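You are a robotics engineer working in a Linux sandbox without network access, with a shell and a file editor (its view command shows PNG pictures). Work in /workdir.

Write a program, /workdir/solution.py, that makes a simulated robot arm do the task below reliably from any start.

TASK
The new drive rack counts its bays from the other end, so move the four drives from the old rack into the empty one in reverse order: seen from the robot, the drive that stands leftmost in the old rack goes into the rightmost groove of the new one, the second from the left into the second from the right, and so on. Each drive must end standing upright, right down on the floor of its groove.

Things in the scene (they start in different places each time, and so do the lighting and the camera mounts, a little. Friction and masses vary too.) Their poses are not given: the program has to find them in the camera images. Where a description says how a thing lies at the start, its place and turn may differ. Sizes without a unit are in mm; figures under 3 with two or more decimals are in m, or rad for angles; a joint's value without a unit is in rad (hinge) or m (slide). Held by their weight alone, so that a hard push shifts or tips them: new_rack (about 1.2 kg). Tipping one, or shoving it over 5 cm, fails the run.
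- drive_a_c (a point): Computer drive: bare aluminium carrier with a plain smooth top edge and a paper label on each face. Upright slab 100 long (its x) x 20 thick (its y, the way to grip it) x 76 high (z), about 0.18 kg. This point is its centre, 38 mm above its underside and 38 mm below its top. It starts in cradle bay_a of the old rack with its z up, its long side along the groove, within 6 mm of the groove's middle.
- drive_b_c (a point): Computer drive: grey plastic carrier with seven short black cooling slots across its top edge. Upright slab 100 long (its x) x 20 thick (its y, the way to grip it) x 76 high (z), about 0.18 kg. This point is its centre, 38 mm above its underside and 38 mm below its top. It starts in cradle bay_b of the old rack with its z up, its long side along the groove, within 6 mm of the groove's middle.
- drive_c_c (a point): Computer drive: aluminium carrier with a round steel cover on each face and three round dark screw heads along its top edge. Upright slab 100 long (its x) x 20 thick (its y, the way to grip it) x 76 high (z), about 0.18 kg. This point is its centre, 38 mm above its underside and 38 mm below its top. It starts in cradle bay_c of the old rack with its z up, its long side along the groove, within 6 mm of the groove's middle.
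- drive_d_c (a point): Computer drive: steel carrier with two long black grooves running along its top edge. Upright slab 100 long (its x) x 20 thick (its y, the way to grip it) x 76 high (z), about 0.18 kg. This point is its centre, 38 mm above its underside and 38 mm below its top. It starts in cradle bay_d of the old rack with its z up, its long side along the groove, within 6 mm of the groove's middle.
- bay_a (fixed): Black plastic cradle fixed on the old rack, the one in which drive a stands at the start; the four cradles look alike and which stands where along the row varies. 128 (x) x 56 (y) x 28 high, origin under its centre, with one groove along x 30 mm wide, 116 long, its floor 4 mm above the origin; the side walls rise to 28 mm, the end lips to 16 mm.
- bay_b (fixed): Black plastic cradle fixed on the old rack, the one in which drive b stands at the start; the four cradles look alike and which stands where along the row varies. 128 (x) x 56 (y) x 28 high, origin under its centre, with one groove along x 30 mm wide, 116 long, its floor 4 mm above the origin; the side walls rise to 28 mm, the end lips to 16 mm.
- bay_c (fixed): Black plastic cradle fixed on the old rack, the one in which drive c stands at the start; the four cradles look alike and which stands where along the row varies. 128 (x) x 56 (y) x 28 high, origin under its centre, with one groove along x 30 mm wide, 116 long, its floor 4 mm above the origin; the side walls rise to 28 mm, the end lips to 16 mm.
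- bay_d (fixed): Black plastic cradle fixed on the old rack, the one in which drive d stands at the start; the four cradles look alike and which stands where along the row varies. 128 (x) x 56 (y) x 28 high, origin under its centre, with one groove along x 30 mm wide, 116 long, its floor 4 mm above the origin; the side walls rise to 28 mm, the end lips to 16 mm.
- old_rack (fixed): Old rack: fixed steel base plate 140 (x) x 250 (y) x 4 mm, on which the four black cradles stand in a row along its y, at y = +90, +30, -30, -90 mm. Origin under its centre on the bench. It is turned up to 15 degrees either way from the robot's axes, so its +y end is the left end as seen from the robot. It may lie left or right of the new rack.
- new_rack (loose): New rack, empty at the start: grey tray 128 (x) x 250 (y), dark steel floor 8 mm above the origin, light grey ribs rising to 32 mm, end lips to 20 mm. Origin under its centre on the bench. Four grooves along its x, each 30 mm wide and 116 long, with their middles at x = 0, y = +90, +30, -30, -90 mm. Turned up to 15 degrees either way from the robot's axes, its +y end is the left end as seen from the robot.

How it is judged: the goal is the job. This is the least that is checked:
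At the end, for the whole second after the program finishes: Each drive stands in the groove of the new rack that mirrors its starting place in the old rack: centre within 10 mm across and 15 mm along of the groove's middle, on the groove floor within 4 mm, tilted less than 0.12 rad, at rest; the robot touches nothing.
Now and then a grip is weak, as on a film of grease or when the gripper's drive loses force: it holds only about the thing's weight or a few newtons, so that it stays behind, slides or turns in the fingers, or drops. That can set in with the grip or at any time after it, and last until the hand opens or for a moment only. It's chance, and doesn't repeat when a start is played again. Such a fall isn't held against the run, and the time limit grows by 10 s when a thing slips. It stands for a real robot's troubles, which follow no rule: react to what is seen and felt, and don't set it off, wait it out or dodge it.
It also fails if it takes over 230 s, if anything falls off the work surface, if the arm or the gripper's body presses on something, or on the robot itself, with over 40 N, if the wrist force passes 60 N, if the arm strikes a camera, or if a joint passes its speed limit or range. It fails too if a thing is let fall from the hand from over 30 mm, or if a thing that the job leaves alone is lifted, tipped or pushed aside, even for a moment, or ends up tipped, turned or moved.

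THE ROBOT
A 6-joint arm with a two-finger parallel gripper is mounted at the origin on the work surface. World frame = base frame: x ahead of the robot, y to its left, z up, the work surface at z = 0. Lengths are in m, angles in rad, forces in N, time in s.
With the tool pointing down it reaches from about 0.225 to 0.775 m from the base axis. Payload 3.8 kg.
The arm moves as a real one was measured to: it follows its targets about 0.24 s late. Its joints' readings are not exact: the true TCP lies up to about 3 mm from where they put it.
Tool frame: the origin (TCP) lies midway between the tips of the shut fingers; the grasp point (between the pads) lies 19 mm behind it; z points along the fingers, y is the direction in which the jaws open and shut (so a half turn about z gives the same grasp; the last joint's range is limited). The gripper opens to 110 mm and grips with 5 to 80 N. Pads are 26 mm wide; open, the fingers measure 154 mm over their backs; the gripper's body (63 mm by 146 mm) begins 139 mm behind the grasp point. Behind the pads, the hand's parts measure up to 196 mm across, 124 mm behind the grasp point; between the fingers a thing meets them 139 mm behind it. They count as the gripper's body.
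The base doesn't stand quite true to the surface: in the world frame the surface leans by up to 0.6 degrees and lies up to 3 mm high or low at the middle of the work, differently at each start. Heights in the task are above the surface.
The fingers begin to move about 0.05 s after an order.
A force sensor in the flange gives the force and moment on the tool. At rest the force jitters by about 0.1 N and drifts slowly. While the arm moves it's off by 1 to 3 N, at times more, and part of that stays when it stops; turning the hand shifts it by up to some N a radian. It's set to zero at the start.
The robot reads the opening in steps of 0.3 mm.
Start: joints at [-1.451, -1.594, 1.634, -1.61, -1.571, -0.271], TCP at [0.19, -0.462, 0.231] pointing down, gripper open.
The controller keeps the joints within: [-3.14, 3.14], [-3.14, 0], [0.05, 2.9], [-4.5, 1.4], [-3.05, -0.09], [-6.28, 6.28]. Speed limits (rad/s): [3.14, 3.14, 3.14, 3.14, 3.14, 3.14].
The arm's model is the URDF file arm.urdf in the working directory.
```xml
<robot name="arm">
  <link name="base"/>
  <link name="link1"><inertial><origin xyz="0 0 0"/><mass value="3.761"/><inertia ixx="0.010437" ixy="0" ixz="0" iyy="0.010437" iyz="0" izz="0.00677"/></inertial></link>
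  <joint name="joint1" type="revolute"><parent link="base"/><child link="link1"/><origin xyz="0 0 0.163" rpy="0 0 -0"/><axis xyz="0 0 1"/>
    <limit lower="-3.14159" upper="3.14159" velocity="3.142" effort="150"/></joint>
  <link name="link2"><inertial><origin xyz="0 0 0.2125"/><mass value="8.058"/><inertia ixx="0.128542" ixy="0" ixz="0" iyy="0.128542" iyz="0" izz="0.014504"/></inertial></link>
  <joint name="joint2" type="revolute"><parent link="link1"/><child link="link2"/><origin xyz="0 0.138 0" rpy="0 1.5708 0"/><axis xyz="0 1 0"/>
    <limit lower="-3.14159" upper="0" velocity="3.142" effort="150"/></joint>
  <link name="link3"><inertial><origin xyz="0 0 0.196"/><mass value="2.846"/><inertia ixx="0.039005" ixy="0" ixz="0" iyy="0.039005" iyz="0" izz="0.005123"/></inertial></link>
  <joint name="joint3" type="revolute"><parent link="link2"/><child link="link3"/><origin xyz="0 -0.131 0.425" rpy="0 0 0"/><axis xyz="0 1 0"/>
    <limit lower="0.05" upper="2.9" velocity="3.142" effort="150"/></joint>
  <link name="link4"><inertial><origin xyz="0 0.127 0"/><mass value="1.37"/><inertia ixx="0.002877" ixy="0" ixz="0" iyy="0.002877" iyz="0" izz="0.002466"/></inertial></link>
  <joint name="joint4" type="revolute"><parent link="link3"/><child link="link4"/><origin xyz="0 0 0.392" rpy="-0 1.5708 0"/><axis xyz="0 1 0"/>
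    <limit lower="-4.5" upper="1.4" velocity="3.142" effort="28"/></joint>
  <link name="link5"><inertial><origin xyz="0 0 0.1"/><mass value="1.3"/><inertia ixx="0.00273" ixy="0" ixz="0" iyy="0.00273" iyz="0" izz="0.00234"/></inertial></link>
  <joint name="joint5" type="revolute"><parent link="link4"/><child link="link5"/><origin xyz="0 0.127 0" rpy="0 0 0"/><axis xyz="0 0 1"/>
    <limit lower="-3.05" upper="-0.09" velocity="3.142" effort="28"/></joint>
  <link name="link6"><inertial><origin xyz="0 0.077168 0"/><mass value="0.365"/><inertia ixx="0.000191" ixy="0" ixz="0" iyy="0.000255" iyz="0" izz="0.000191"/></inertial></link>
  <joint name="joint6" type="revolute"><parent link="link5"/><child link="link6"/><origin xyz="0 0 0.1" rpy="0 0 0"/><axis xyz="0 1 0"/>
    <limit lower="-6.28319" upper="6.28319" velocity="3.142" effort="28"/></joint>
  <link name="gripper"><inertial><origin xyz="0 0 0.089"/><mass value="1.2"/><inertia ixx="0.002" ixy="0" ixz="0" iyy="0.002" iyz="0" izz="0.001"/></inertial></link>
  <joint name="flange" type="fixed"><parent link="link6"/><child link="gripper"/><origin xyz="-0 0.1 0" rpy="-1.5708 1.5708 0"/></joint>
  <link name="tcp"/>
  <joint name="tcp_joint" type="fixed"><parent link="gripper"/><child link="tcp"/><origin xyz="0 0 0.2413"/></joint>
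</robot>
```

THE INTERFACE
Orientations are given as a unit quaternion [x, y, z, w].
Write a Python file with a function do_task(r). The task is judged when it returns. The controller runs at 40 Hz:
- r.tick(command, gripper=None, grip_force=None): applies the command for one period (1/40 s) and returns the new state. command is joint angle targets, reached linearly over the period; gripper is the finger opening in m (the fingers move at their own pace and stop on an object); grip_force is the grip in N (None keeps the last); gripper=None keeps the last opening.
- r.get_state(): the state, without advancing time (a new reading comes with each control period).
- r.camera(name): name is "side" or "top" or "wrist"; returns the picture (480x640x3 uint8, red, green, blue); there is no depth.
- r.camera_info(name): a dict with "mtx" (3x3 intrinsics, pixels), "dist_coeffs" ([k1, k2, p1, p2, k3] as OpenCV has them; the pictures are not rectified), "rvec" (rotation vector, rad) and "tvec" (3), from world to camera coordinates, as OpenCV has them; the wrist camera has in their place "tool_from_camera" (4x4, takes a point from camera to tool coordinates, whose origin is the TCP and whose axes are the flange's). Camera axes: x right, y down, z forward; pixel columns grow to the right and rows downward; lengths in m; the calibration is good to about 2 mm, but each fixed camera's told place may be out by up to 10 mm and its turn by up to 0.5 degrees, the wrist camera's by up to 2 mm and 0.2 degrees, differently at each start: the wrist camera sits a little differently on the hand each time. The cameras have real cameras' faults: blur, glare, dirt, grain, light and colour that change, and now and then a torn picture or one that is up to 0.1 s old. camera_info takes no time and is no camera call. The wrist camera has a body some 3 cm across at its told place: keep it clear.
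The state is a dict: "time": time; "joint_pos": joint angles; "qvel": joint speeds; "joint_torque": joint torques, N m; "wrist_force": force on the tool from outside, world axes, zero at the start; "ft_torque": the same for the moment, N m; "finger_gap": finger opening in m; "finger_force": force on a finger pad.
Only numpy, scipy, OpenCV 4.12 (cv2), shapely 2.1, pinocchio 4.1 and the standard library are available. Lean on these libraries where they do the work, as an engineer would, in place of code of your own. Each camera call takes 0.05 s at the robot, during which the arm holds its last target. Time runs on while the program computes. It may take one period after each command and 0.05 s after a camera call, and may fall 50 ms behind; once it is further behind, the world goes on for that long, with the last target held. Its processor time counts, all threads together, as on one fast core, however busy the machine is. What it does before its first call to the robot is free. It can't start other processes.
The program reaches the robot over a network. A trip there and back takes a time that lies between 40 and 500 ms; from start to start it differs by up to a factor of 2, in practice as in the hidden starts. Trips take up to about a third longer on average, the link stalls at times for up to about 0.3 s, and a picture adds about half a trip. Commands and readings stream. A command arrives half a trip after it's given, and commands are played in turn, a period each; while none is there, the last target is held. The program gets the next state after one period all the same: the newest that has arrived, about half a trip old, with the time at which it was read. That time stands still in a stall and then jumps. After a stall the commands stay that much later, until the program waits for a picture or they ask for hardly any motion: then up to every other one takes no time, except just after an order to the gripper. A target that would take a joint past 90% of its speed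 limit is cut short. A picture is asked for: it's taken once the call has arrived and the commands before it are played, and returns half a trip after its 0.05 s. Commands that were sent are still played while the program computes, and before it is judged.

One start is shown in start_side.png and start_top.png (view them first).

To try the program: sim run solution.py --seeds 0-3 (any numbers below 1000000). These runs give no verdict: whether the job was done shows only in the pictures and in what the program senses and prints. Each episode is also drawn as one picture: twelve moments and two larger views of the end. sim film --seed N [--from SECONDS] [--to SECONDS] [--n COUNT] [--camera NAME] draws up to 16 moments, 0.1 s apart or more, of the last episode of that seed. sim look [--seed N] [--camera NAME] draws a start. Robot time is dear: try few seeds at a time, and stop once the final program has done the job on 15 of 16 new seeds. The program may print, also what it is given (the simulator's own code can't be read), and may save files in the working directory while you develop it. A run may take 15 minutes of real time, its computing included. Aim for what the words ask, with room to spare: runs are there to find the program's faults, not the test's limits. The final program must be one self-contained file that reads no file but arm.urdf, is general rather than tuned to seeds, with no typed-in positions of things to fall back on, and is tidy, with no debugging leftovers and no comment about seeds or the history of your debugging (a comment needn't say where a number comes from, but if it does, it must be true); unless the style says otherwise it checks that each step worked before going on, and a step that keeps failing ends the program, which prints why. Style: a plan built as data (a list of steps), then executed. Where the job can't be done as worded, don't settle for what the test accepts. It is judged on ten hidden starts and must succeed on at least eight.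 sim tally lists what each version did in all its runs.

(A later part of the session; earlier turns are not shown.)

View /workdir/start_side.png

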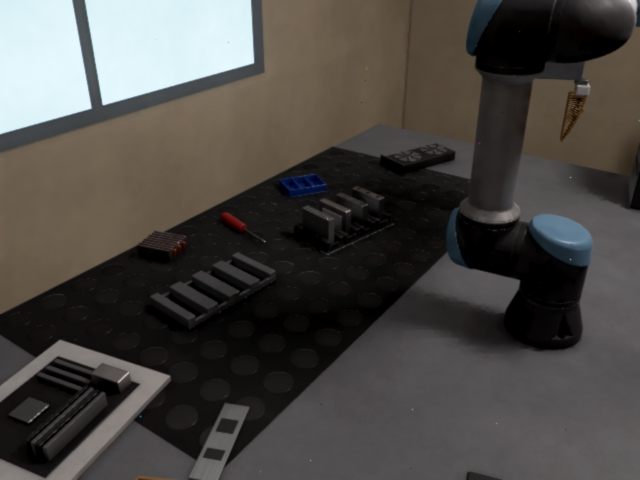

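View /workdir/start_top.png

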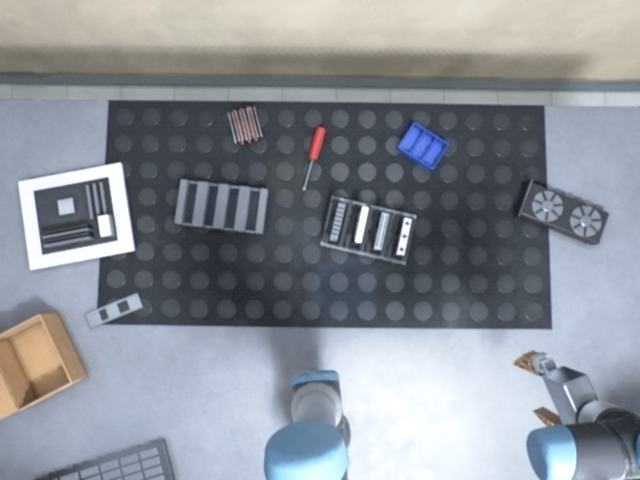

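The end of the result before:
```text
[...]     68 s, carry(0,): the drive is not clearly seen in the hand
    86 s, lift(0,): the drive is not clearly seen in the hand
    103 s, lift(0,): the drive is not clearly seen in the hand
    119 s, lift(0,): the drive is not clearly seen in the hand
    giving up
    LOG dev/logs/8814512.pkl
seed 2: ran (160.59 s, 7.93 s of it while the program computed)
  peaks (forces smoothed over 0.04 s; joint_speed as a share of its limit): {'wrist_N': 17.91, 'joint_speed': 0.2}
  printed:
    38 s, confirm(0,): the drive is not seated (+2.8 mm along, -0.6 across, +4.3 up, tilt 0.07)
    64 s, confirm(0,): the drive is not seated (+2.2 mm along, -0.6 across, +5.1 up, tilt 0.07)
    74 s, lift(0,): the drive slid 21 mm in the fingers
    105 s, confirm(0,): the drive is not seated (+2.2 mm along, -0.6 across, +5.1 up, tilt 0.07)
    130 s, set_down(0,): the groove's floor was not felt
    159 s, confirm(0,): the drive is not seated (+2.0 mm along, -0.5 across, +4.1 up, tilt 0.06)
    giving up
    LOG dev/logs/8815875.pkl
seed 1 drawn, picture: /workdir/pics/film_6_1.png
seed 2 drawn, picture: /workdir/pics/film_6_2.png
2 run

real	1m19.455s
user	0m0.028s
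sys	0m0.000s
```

```bash
cd /workdir; python3 dev/show.py 8814512 fits 0 90; python3 dev/show.py 8814512 im 15 90; python3 dev/show.py 8814512 st 15 40 8
```

View /workdir/dev/m.png

```text
0.0 find_racks []
1.0 survey_new_rack []
      new [ 525.1  330.7   -4.1 |   0.0   0.0  -2.8] [  10.8  -13.8   -4.1 |   0.0   0.0   0.2] 0.45 0.59
      new [ 524.9  330.7   -4.1 |   0.1   0.7  -2.8] [  -0.3    0.0   -0.1 |   0.1   0.7  -0.0] 0.46 0.60
8.2 survey_old_rack []
      drive [ 482.1 -173.6   43.7 |   0.0   0.0  13.0] [  -0.1  -19.0   -2.3 |   0.0   0.0   1.0] 0.29 0.52
      drive [ 483.5 -175.4   51.1 |   0.0   0.0  13.1] [   0.8  -21.1    5.1 |   0.0   0.0   1.1] 0.15 0.34
      drive [ 494.4 -232.4   38.0 |   0.0   0.0  13.3] [  -0.3  -19.1   -8.0 |   0.0   0.0   1.3] 0.22 0.42
      drive [ 494.8 -231.1   43.0 |   0.0   0.0  13.5] [   0.3  -17.9   -3.0 |   0.0   0.0   1.5] 0.26 0.47
      drive [ 508.1 -291.5   43.5 |   0.0   0.0  13.3] [   0.8  -19.7   -2.5 |   0.0   0.0   1.3] 0.31 0.54
      drive [ 508.6 -290.0   50.6 |   0.0   0.0  13.3] [   1.6  -18.4    4.6 |   0.0   0.0   1.3] 0.18 0.37
      drive [ 521.8 -345.7   43.0 |   0.0   0.0  12.7] [   2.9  -15.6   -3.0 |   0.0   0.0   0.7] 0.35 0.59
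      drive [ 522.0 -342.9   49.9 |   0.0   0.0  12.6] [   3.7  -13.0    3.9 |   0.0   0.0   0.6] 0.23 0.43
      old [ 501.6 -260.0   -2.7 |   0.0   0.0  11.9] [  -0.0    0.5    0.0 |   0.0   0.0  -1.2] 0.08 0.26
15.2 locate [0]
15.2 grip [0]
19.6 lift [0]
      drive [ 481.2 -171.8   64.4 |   0.0   0.4  11.8] [  -0.5    0.4    0.2 |   0.0   0.4  -0.0] 0.16 0.42
      drive [ 481.1 -171.8   64.3 |   0.0   0.3  11.8] [  -0.5    0.4    0.1 |  -0.0   0.3  -0.1] 0.16 0.42
21.7 carry [0]
      drive [ 385.8  247.1   62.2 |   0.1   0.9  -2.3] [  -0.5   -0.2   -1.9 |  -0.0  -0.3   0.6] 0.12 0.34
      drive [ 385.8  247.1   62.3 |   0.1   0.9  -2.3] [  -0.4   -0.2   -1.9 |  -0.0  -0.2   0.6] 0.12 0.34
      new [ 525.0  330.3   -4.1 |   0.1   0.7  -2.8] [   0.1   -0.4    0.0 |   0.0   0.0  -0.0] 0.15 0.61
28.6 insert [0]
      drive [ 521.4  240.1   64.1 |   0.1   0.9  -2.1] [   0.2   -0.2    1.5 |  -0.0   0.1   0.2] 0.12 0.35
      drive [ 521.4  240.1   64.1 |   0.1   0.9  -2.2] [   0.2   -0.2    1.5 |  -0.0   0.1   0.2] 0.12 0.35
      new [ 525.0  330.9   -4.1 |   0.1   0.7  -2.9] [   0.0    0.5   -0.0 |   0.0   0.0  -0.0] 0.12 0.42
32.2 set_down [0]
36.8 confirm [0]
      new [ 524.7  330.9   -4.1 |   0.1   0.7  -2.8] [  -0.3    0.0    0.0 |  -0.0   0.0   0.1] 0.43 0.62
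      drive [ 523.9  241.1   46.9 |   0.1  -4.3  -2.9] [   2.9    0.4    5.3 |  -0.0  -5.0  -0.1] 0.40 0.62
39.8 recover [0]
39.8 locate [0]
      drive [ 521.4  241.1   43.2 |   0.0   0.0  -2.8] [  -2.5   -0.1    1.5 |   0.0   0.0   0.1] 0.23 0.44
      drive [ 521.1  241.2   43.0 |   0.1   0.6  -2.9] [  -2.8   -0.1    1.3 |   0.1   0.6   0.0] 0.24 0.45
44.0 grip [0]
48.2 lift [0]
      drive [ 521.0  241.0   62.4 |   0.1   0.7  -2.3] [  -0.2    0.1   -0.1 |  -0.0  -0.0   0.5] 0.12 0.35
      drive [ 537.7  237.3   45.9 |   0.1   5.3  -3.2] [  16.9   -2.7  -16.5 |   0.0   4.6  -0.4] 0.17 0.39
50.3 recover [0]
53.1 locate [0]
      drive [ 528.6  240.7   42.2 |   0.0   0.0  -3.0] [  -9.5    2.8  -11.3 |   0.0   0.0   0.7] 0.14 0.33
      drive [ 527.9  240.7   42.6 |   0.0   1.4  -2.9] [ -10.2    2.7  -10.9 |   0.0   1.4   0.8] 0.16 0.35
58.0 grip [0]
62.1 lift [0]
      drive [ 528.5  240.4   62.6 |   0.1  -0.0  -2.2] [   0.5   -0.0    0.1 |   0.0  -0.7   0.5] 0.13 0.37
      drive [ 527.7  241.1   57.9 |   0.1  -0.3  -2.5] [  -0.3    0.6   -4.6 |   0.0  -0.9   0.3] 0.13 0.36
64.2 carry [0]
      drive [ 386.2  247.5   63.0 |   0.1  -0.5  -2.5] [  -0.0    0.1   -1.2 |   0.0  -0.5  -0.2] 0.11 0.33
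      drive [ 386.2  247.5   63.0 |   0.1  -0.5  -2.5] [  -0.0    0.1   -1.2 |   0.0  -0.5  -0.2] 0.11 0.33
68.4 recover [0]
74.5 locate [0]
      drive [ 387.3  247.9   37.0 |   0.0   0.0  -2.4] [   1.0    0.4    2.9 |   0.0   0.0  -0.3] 0.32 0.56
      drive [ 386.8  247.9   36.8 |  -0.0   1.1  -2.5] [   0.4    0.4    2.7 |  -0.0   1.1  -0.4] 0.33 0.57
79.7 grip [0]
83.9 lift [0]
      drive [ 386.5  248.1   48.7 |  -0.0  -0.4  -2.2] [  -0.2    0.2   -2.0 |   0.0  -0.5   0.3] 0.11 0.32
      drive [ 386.5  248.1   48.7 |  -0.0  -0.4  -2.2] [  -0.2    0.2   -2.0 |  -0.0  -0.4   0.3] 0.11 0.32
85.9 recover [0]
15.18 [ 431.8 -200.6  125. ] cz 125.0 [1.9 7.4 0. ] [ 0.04 -0.01 -0.11] gap 44.0 f 0.0
16.08 [ 431.8 -200.6  125. ] cz 125.0 [2.  7.4 0. ] [ 0.04  0.   -0.13] gap 44.0 f 0.0
16.29 [ 431.8 -200.6  125. ] cz 125.0 [1.9 7.5 0.1] [ 0.04 -0.01 -0.13] gap 44.0 f 0.0
16.48 [ 431.8 -200.6  125. ] cz 125.0 [1.6 7.3 0. ] [ 0.05  0.01 -0.12] gap 44.0 f 0.0
16.69 [ 437.9 -197.5  125. ] cz 124.5 [1.5 6.5 0.2] [-0.02  0.12 -0.11] gap 44.0 f 0.0
16.88 [ 457.7 -187.1  125.2] cz 118.5 [2.  7.  0.1] [ 0.07 -0.05 -0.11] gap 44.0 f 0.0
17.08 [ 475.3 -177.5  125.1] cz 106.4 [ 2.2  7.5 -0.5] [ 0.09 -0.11 -0.13] gap 44.0 f 0.0
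17.28 [ 480.7 -174.4  124.9] cz 90.3 [2.1 7.5 0.5] [ 0.07 -0.01 -0.13] gap 44.0 f 0.0
17.48 [ 481.9 -173.8  122.9] cz 72.6 [2.1 7.9 0.2] [ 0.04 -0.01 -0.13] gap 44.0 f 0.0
17.69 [ 482.1 -173.7  115.3] cz 56.2 [ 2.1  8.3 -0.2] [ 0.04 -0.01 -0.12] gap 44.0 f 0.0
17.88 [ 482.2 -173.7  103.3] cz 43.5 [2.4 7.9 0.7] [ 0.04 -0.01 -0.14] gap 44.0 f 0.0
18.07 [ 482.3 -173.7   87.9] cz 36.6 [1.6 8.5 1.2] [ 0.05  0.01 -0.15] gap 44.0 f 0.0
18.29 [ 482.3 -173.7   69.5] cz 35.7 [ 2.4  7.3 -0.4] [ 0.04 -0.02 -0.12] gap 44.0 f 0.0
18.49 [ 482.2 -173.7   54.2] cz 35.7 [1.3 8.2 0.4] [ 0.05 -0.   -0.13] gap 44.0 f 0.0
18.66 [ 482.2 -173.6   44.7] cz 35.7 [2.5 7.3 0.4] [ 0.04  0.01 -0.13] gap 44.0 f 0.0
18.88 [ 482.1 -173.6   37.8] cz 35.7 [2.1 7.1 0.4] [ 0.03  0.02 -0.11] gap 44.0 f 0.0
19.08 [ 482.1 -173.6   36.1] cz 35.7 [2.  6.9 0.3] [ 0.03  0.   -0.11] gap 44.0 f 0.0
19.28 [ 482.2 -173.7   35.9] cz 35.7 [1.7 6.9 1.2] [-0.02  0.12 -0.1 ] gap 18.6 f 30.0
19.48 [ 482.2 -173.7   35.8] cz 35.7 [1.9 6.5 1.6] [ 0.03  0.18 -0.11] gap 18.6 f 30.0
19.67 [ 482.2 -173.7   35.8] cz 37.3 [1.7 6.9 1.9] [ 0.03  0.19 -0.11] gap 18.6 f 30.0
19.89 [ 482.2 -173.7   35.8] cz 44.9 [1.7 7.1 1.6] [ 0.03  0.19 -0.1 ] gap 18.6 f 30.0
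20.09 [ 482.2 -173.7   35.8] cz 53.3 [1.9 6.9 1.8] [ 0.04  0.2  -0.1 ] gap 18.6 f 30.0
20.29 [ 482.  -173.5   36. ] cz 56.3 [ 2.2  7.2 -1.8] [ 0.05  0.   -0.12] gap 18.6 f 30.0
20.47 [ 481.9 -173.3   39. ] cz 56.3 [ 2.4  7.  -2. ] [ 0.03  0.   -0.12] gap 18.6 f 30.0
20.69 [ 481.9 -172.8   47.1] cz 56.3 [ 1.2  7.  -0.8] [ 0.03  0.02 -0.12] gap 18.6 f 30.0
21.70 [ 481.7 -172.1   56.2] cz 56.3 [ 2.3  7.3 -1.6] [ 0.06  0.01 -0.14] gap 18.6 f 30.0
22.06 [ 481.7 -172.1   56.2] cz 56.3 [ 2.   7.4 -2. ] [ 0.03  0.   -0.13] gap 18.6 f 30.0
22.28 [ 481.7 -172.1   56.2] cz 56.3 [ 2.3  7.3 -1.7] [ 0.04  0.   -0.13] gap 18.6 f 30.0
22.48 [ 481.7 -172.1   56.2] cz 56.2 [ 2.5  7.7 -1.7] [ 0.05  0.01 -0.12] gap 18.6 f 30.0
22.68 [ 480.  -172.5   56.2] cz 56.2 [ 2.8  7.8 -1.2] [ 0.07 -0.07 -0.15] gap 18.6 f 30.0
22.88 [ 470.2 -174.6   56.2] cz 56.1 [ 3.   8.6 -1. ] [ 0.06 -0.07 -0.12] gap 18.6 f 30.0
23.08 [ 450.8 -178.9   56.3] cz 56.1 [ 3.4  9.1 -1.6] [ 0.06 -0.03 -0.15] gap 18.6 f 30.0
23.28 [ 424.7 -184.7   56.4] cz 56.1 [ 2.   8.4 -0.4] [ 0.06 -0.02 -0.13] gap 18.6 f 30.0
23.48 [ 397.1 -190.6   56.4] cz 47.7 [ 1.6  7.1 -1.4] [ 0.03  0.04 -0.13] gap 18.6 f 30.0
23.68 [ 374.2 -195.4   56.3] cz 40.9 [ 1.9  7.3 -1.3] [ 0.04  0.07 -0.13] gap 18.6 f 30.0
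23.88 [ 358.9 -198.4   56.1] cz 40.9 [ 1.3  8.  -1.5] [ 0.02  0.07 -0.12] gap 18.6 f 30.0
24.08 [ 353.  -199.6   54.1] cz 40.9 [ 1.9  7.  -1.6] [ 0.04  0.03 -0.11] gap 18.6 f 30.0
24.27 [ 351.7 -199.8   46.6] cz 40.9 [ 2.1  7.8 -0.7] [ 0.04  0.01 -0.15] gap 18.6 f 30.0
24.48 [ 349.2 -199.8   42.1] cz 40.9 [ 2.6  7.6 -1.9] [ 0.05 -0.06 -0.14] gap 18.6 f 30.0
24.68 [ 342.1 -199.9   41.1] cz 40.8 [ 1.9  8.1 -1.3] [ 0.04  0.06 -0.13] gap 18.6 f 30.0
24.88 [ 339.  -197.7   40.9] cz 40.7 [ 2.3  6.6 -1. ] [-0.04  0.03 -0.11] gap 18.6 f 30.0
25.07 [ 339.3 -188.3   40.9] cz 40.6 [ 2.2  6.8 -1.3] [-0.05  0.03 -0.14] gap 18.6 f 30.0
25.29 [ 341.9 -165.4   40.8] cz 40.5 [ 2.6  6.6 -0.8] [-0.03  0.01 -0.13] gap 18.6 f 30.0
25.48 [ 345.3 -136.4   40.8] cz 40.4 [ 2.1  6.4 -1.8] [-0.02 -0.   -0.13] gap 18.6 f 30.0
25.68 [349.9 -98.1  40.7] cz 40.2 [ 2.7  6.7 -2.1] [-0.01 -0.02 -0.13] gap 18.6 f 30.0
25.86 [354.4 -59.6  40.6] cz 40.1 [ 2.1  7.2 -1.1] [ 0.01 -0.   -0.12] gap 18.6 f 30.0
26.08 [360.6  -5.6  40.4] cz 40.0 [ 3.1  6.7 -1.1] [ 0.03 -0.01 -0.11] gap 18.6 f 30.0
26.26 [365.4  37.9  40.4] cz 39.9 [ 2.7  6.5 -1.4] [ 0.03 -0.01 -0.12] gap 18.6 f 30.0
26.46 [370.7  86.7  40.3] cz 39.9 [ 2.4  7.1 -1.4] [ 0.05 -0.03 -0.12] gap 18.6 f 30.0
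26.67 [375.7 134.3  40.3] cz 39.9 [ 2.4  6.5 -1.7] [ 0.07 -0.04 -0.12] gap 18.6 f 30.0
26.88 [380.1 177.3  40.2] cz 41.4 [ 2.5  6.6 -1.9] [ 0.08 -0.05 -0.1 ] gap 18.6 f 30.0
27.08 [383.1 209.   40. ] cz 53.4 [ 2.3  6.3 -1.3] [ 0.1  -0.03 -0.12] gap 18.6 f 30.0
27.29 [385.3 231.8  39.9] cz 56.0 [ 2.2  6.7 -1.7] [ 0.11 -0.04 -0.11] gap 18.6 f 30.0
27.48 [386.2 242.4  39.9] cz 56.0 [ 2.4  5.6 -1.7] [ 0.1  -0.05 -0.09] gap 18.6 f 30.0
27.68 [386.5 246.   44.5] cz 56.0 [ 2.4  5.5 -1.2] [ 0.03 -0.03 -0.1 ] gap 18.6 f 30.0
28.89 [386.6 246.9  55.9] cz 56.3 [ 3.3  5.9 -1.9] [ 0.02 -0.05 -0.12] gap 18.6 f 30.0
29.09 [386.6 246.9  55.9] cz 57.9 [ 3.4  5.8 -2. ] [-0.01 -0.05 -0.09] gap 18.6 f 30.0
29.31 [386.6 246.9  55.9] cz 57.9 [ 3.3  5.7 -1.8] [ 0.03 -0.04 -0.11] gap 18.6 f 30.0
29.52 [386.6 246.9  56. ] cz 57.8 [ 3.3  5.9 -1.9] [ 0.01 -0.03 -0.1 ] gap 18.6 f 30.0
29.71 [386.9 246.8  56.9] cz 57.5 [ 3.1  5.8 -1.6] [ 0.01 -0.03 -0.11] gap 18.6 f 30.0
29.91 [388.4 246.7  57.6] cz 57.3 [ 2.5  6.1 -2. ] [ 0.02  0.   -0.11] gap 18.6 f 30.0
30.11 [395.8 246.3  57.8] cz 57.0 [ 1.2  6.3 -0.9] [ 0.03  0.04 -0.12] gap 18.6 f 30.0
30.27 [407.2 245.8  57.7] cz 56.7 [ 2.2  6.1 -1.6] [ 0.03  0.03 -0.1 ] gap 18.6 f 30.0
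30.50 [430.5 244.7  57.5] cz 56.5 [ 2.7  6.4 -1.3] [ 0.01  0.   -0.12] gap 18.6 f 30.0
30.72 [456.  243.5  57.3] cz 56.4 [ 2.   6.7 -1.3] [ 0.02 -0.03 -0.11] gap 18.6 f 30.0
30.90 [477.2 242.4  57. ] cz 56.4 [ 2.3  5.8 -1.6] [ 0.03 -0.06 -0.12] gap 18.6 f 30.0
31.12 [499.5 241.3  56.7] cz 56.4 [ 2.4  6.2 -1.4] [ 0.02 -0.07 -0.11] gap 18.6 f 30.0
31.30 [513.  240.5  56.4] cz 56.4 [ 2.6  5.6 -1.4] [ 0.02 -0.11 -0.1 ] gap 18.6 f 30.0
32.58 [522.  240.   56.3] cz 56.1 [ 1.6  6.7 -1.4] [ 0.03 -0.02 -0.11] gap 18.6 f 30.0
32.76 [522.  240.1  56.3] cz 52.6 [ 1.3  6.7 -1.4] [ 0.03 -0.03 -0.11] gap 18.6 f 30.0
32.98 [522.  240.1  56.3] cz 46.6 [ 1.5  6.7 -1.3] [ 0.07 -0.02 -0.1 ] gap 19.6 f 6.1
33.18 [522.  240.1  56.2] cz 40.6 [ 1.4  6.4 -0.9] [ 0.03 -0.02 -0.11] gap 19.6 f 8.0
33.37 [522.  240.1  54.8] cz 37.2 [ 2.   6.  -1.1] [ 0.03 -0.03 -0.1 ] gap 19.6 f 8.0
33.57 [521.9 240.3  51.2] cz 36.9 [ 1.8  6.2 -0.7] [ 0.03 -0.04 -0.11] gap 19.6 f 8.0
33.76 [521.8 240.4  46.1] cz 36.9 [ 2.7  6.4 -1.2] [ 0.03 -0.04 -0.12] gap 19.6 f 8.0
33.98 [521.6 240.7  40.4] cz 36.9 [ 3.3  5.3 -1.5] [ 0.02 -0.04 -0.1 ] gap 19.6 f 8.0
34.17 [521.5 240.8  37.6] cz 36.9 [ 2.4  6.3 -1.2] [ 0.03 -0.02 -0.11] gap 19.6 f 8.0
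34.38 [521.5 240.8  36.9] cz 36.4 [ 2.2  5.6 -0.6] [ 0.03 -0.02 -0.11] gap 19.6 f 8.0
34.57 [521.6 240.8  36.8] cz 35.6 [ 2.   6.  -0.4] [ 0.03 -0.01 -0.11] gap 19.6 f 8.0
34.77 [521.6 240.8  36.8] cz 34.8 [ 2.4  6.2 -0.7] [ 0.02 -0.01 -0.11] gap 19.6 f 8.0
34.97 [521.6 240.8  36.6] cz 34.0 [ 2.2  5.6 -0.3] [ 0.04 -0.   -0.1 ] gap 19.6 f 8.0
35.17 [521.6 240.8  36. ] cz 33.2 [ 2.4  6.3 -0.2] [ 0.03 -0.   -0.09] gap 19.6 f 8.0
35.38 [521.6 240.8  35.3] cz 32.4 [1.9 6.2 1. ] [ 0.01  0.05 -0.1 ] gap 19.6 f 8.0
35.57 [521.9 240.9  35. ] cz 33.3 [-0.6  6.   7.9] [-0.07  0.64 -0.09] gap 19.6 f 8.0
35.77 [522.2 241.   34.7] cz 35.2 [-2.6  5.5 16.2] [-0.26  1.39 -0.11] gap 19.6 f 8.0
35.93 [522.4 241.   34.4] cz 35.2 [-2.5  5.2 18.6] [-0.28  1.47 -0.1 ] gap 19.6 f 8.0
36.17 [522.5 241.   33.9] cz 35.2 [-1.9  5.5 17.6] [-0.28  1.21 -0.09] gap 19.6 f 8.0
36.38 [522.  240.9  34.3] cz 35.2 [2.7 6.3 1.2] [ 0.04 -0.19 -0.11] gap 19.6 f 8.0
36.58 [521.7 240.8  34.9] cz 35.2 [ 2.7  5.8 -0.2] [ 0.03 -0.04 -0.1 ] gap 22.5 f 0.0
36.78 [521.7 240.8  35.1] cz 35.2 [ 2.7  5.7 -0.2] [ 0.02 -0.03 -0.09] gap 41.1 f 0.0
36.98 [521.7 240.8  35.2] cz 41.5 [2.8 5.4 0. ] [ 0.03 -0.03 -0.09] gap 44.0 f 0.0
37.18 [521.7 240.8  35.2] cz 61.7 [2.6 5.9 0. ] [ 0.03 -0.05 -0.11] gap 44.0 f 0.0
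37.38 [521.7 240.8  35.2] cz 88.6 [ 2.7  5.7 -0.3] [ 0.03 -0.03 -0.1 ] gap 44.0 f 0.0
37.58 [521.6 240.8  37.9] cz 112.4 [ 2.1  6.4 -0.3] [ 0.02 -0.03 -0.11] gap 44.0 f 0.0
37.77 [521.6 240.8  48.9] cz 124.5 [ 2.5  5.5 -1. ] [ 0.01 -0.03 -0.11] gap 44.0 f 0.0
37.97 [521.8 240.8  70.3] cz 125.0 [ 2.6  5.8 -0.8] [ 0.02 -0.04 -0.1 ] gap 44.0 f 0.0
38.17 [522.1 240.9  96.1] cz 125.0 [2.3 6.2 0.8] [ 0.02 -0.03 -0.11] gap 44.0 f 0.0
38.38 [521.9 240.9 114.2] cz 125.0 [2.8 5.7 0.6] [ 0.02 -0.04 -0.1 ] gap 44.0 f 0.0
38.56 [520.3 241.5 122.2] cz 125.0 [ 3.7  6.7 -0.3] [-0.02 -0.15 -0.13] gap 44.0 f 0.0
38.77 [502.1 249.1 124.6] cz 125.0 [3.2 6.2 0.5] [-0.   -0.08 -0.1 ] gap 44.0 f 0.0
39.78 [467.1 263.6 125. ] cz 125.0 [2.3 6.3 0.2] [ 0.04  0.01 -0.12] gap 44.0 f 0.0
```

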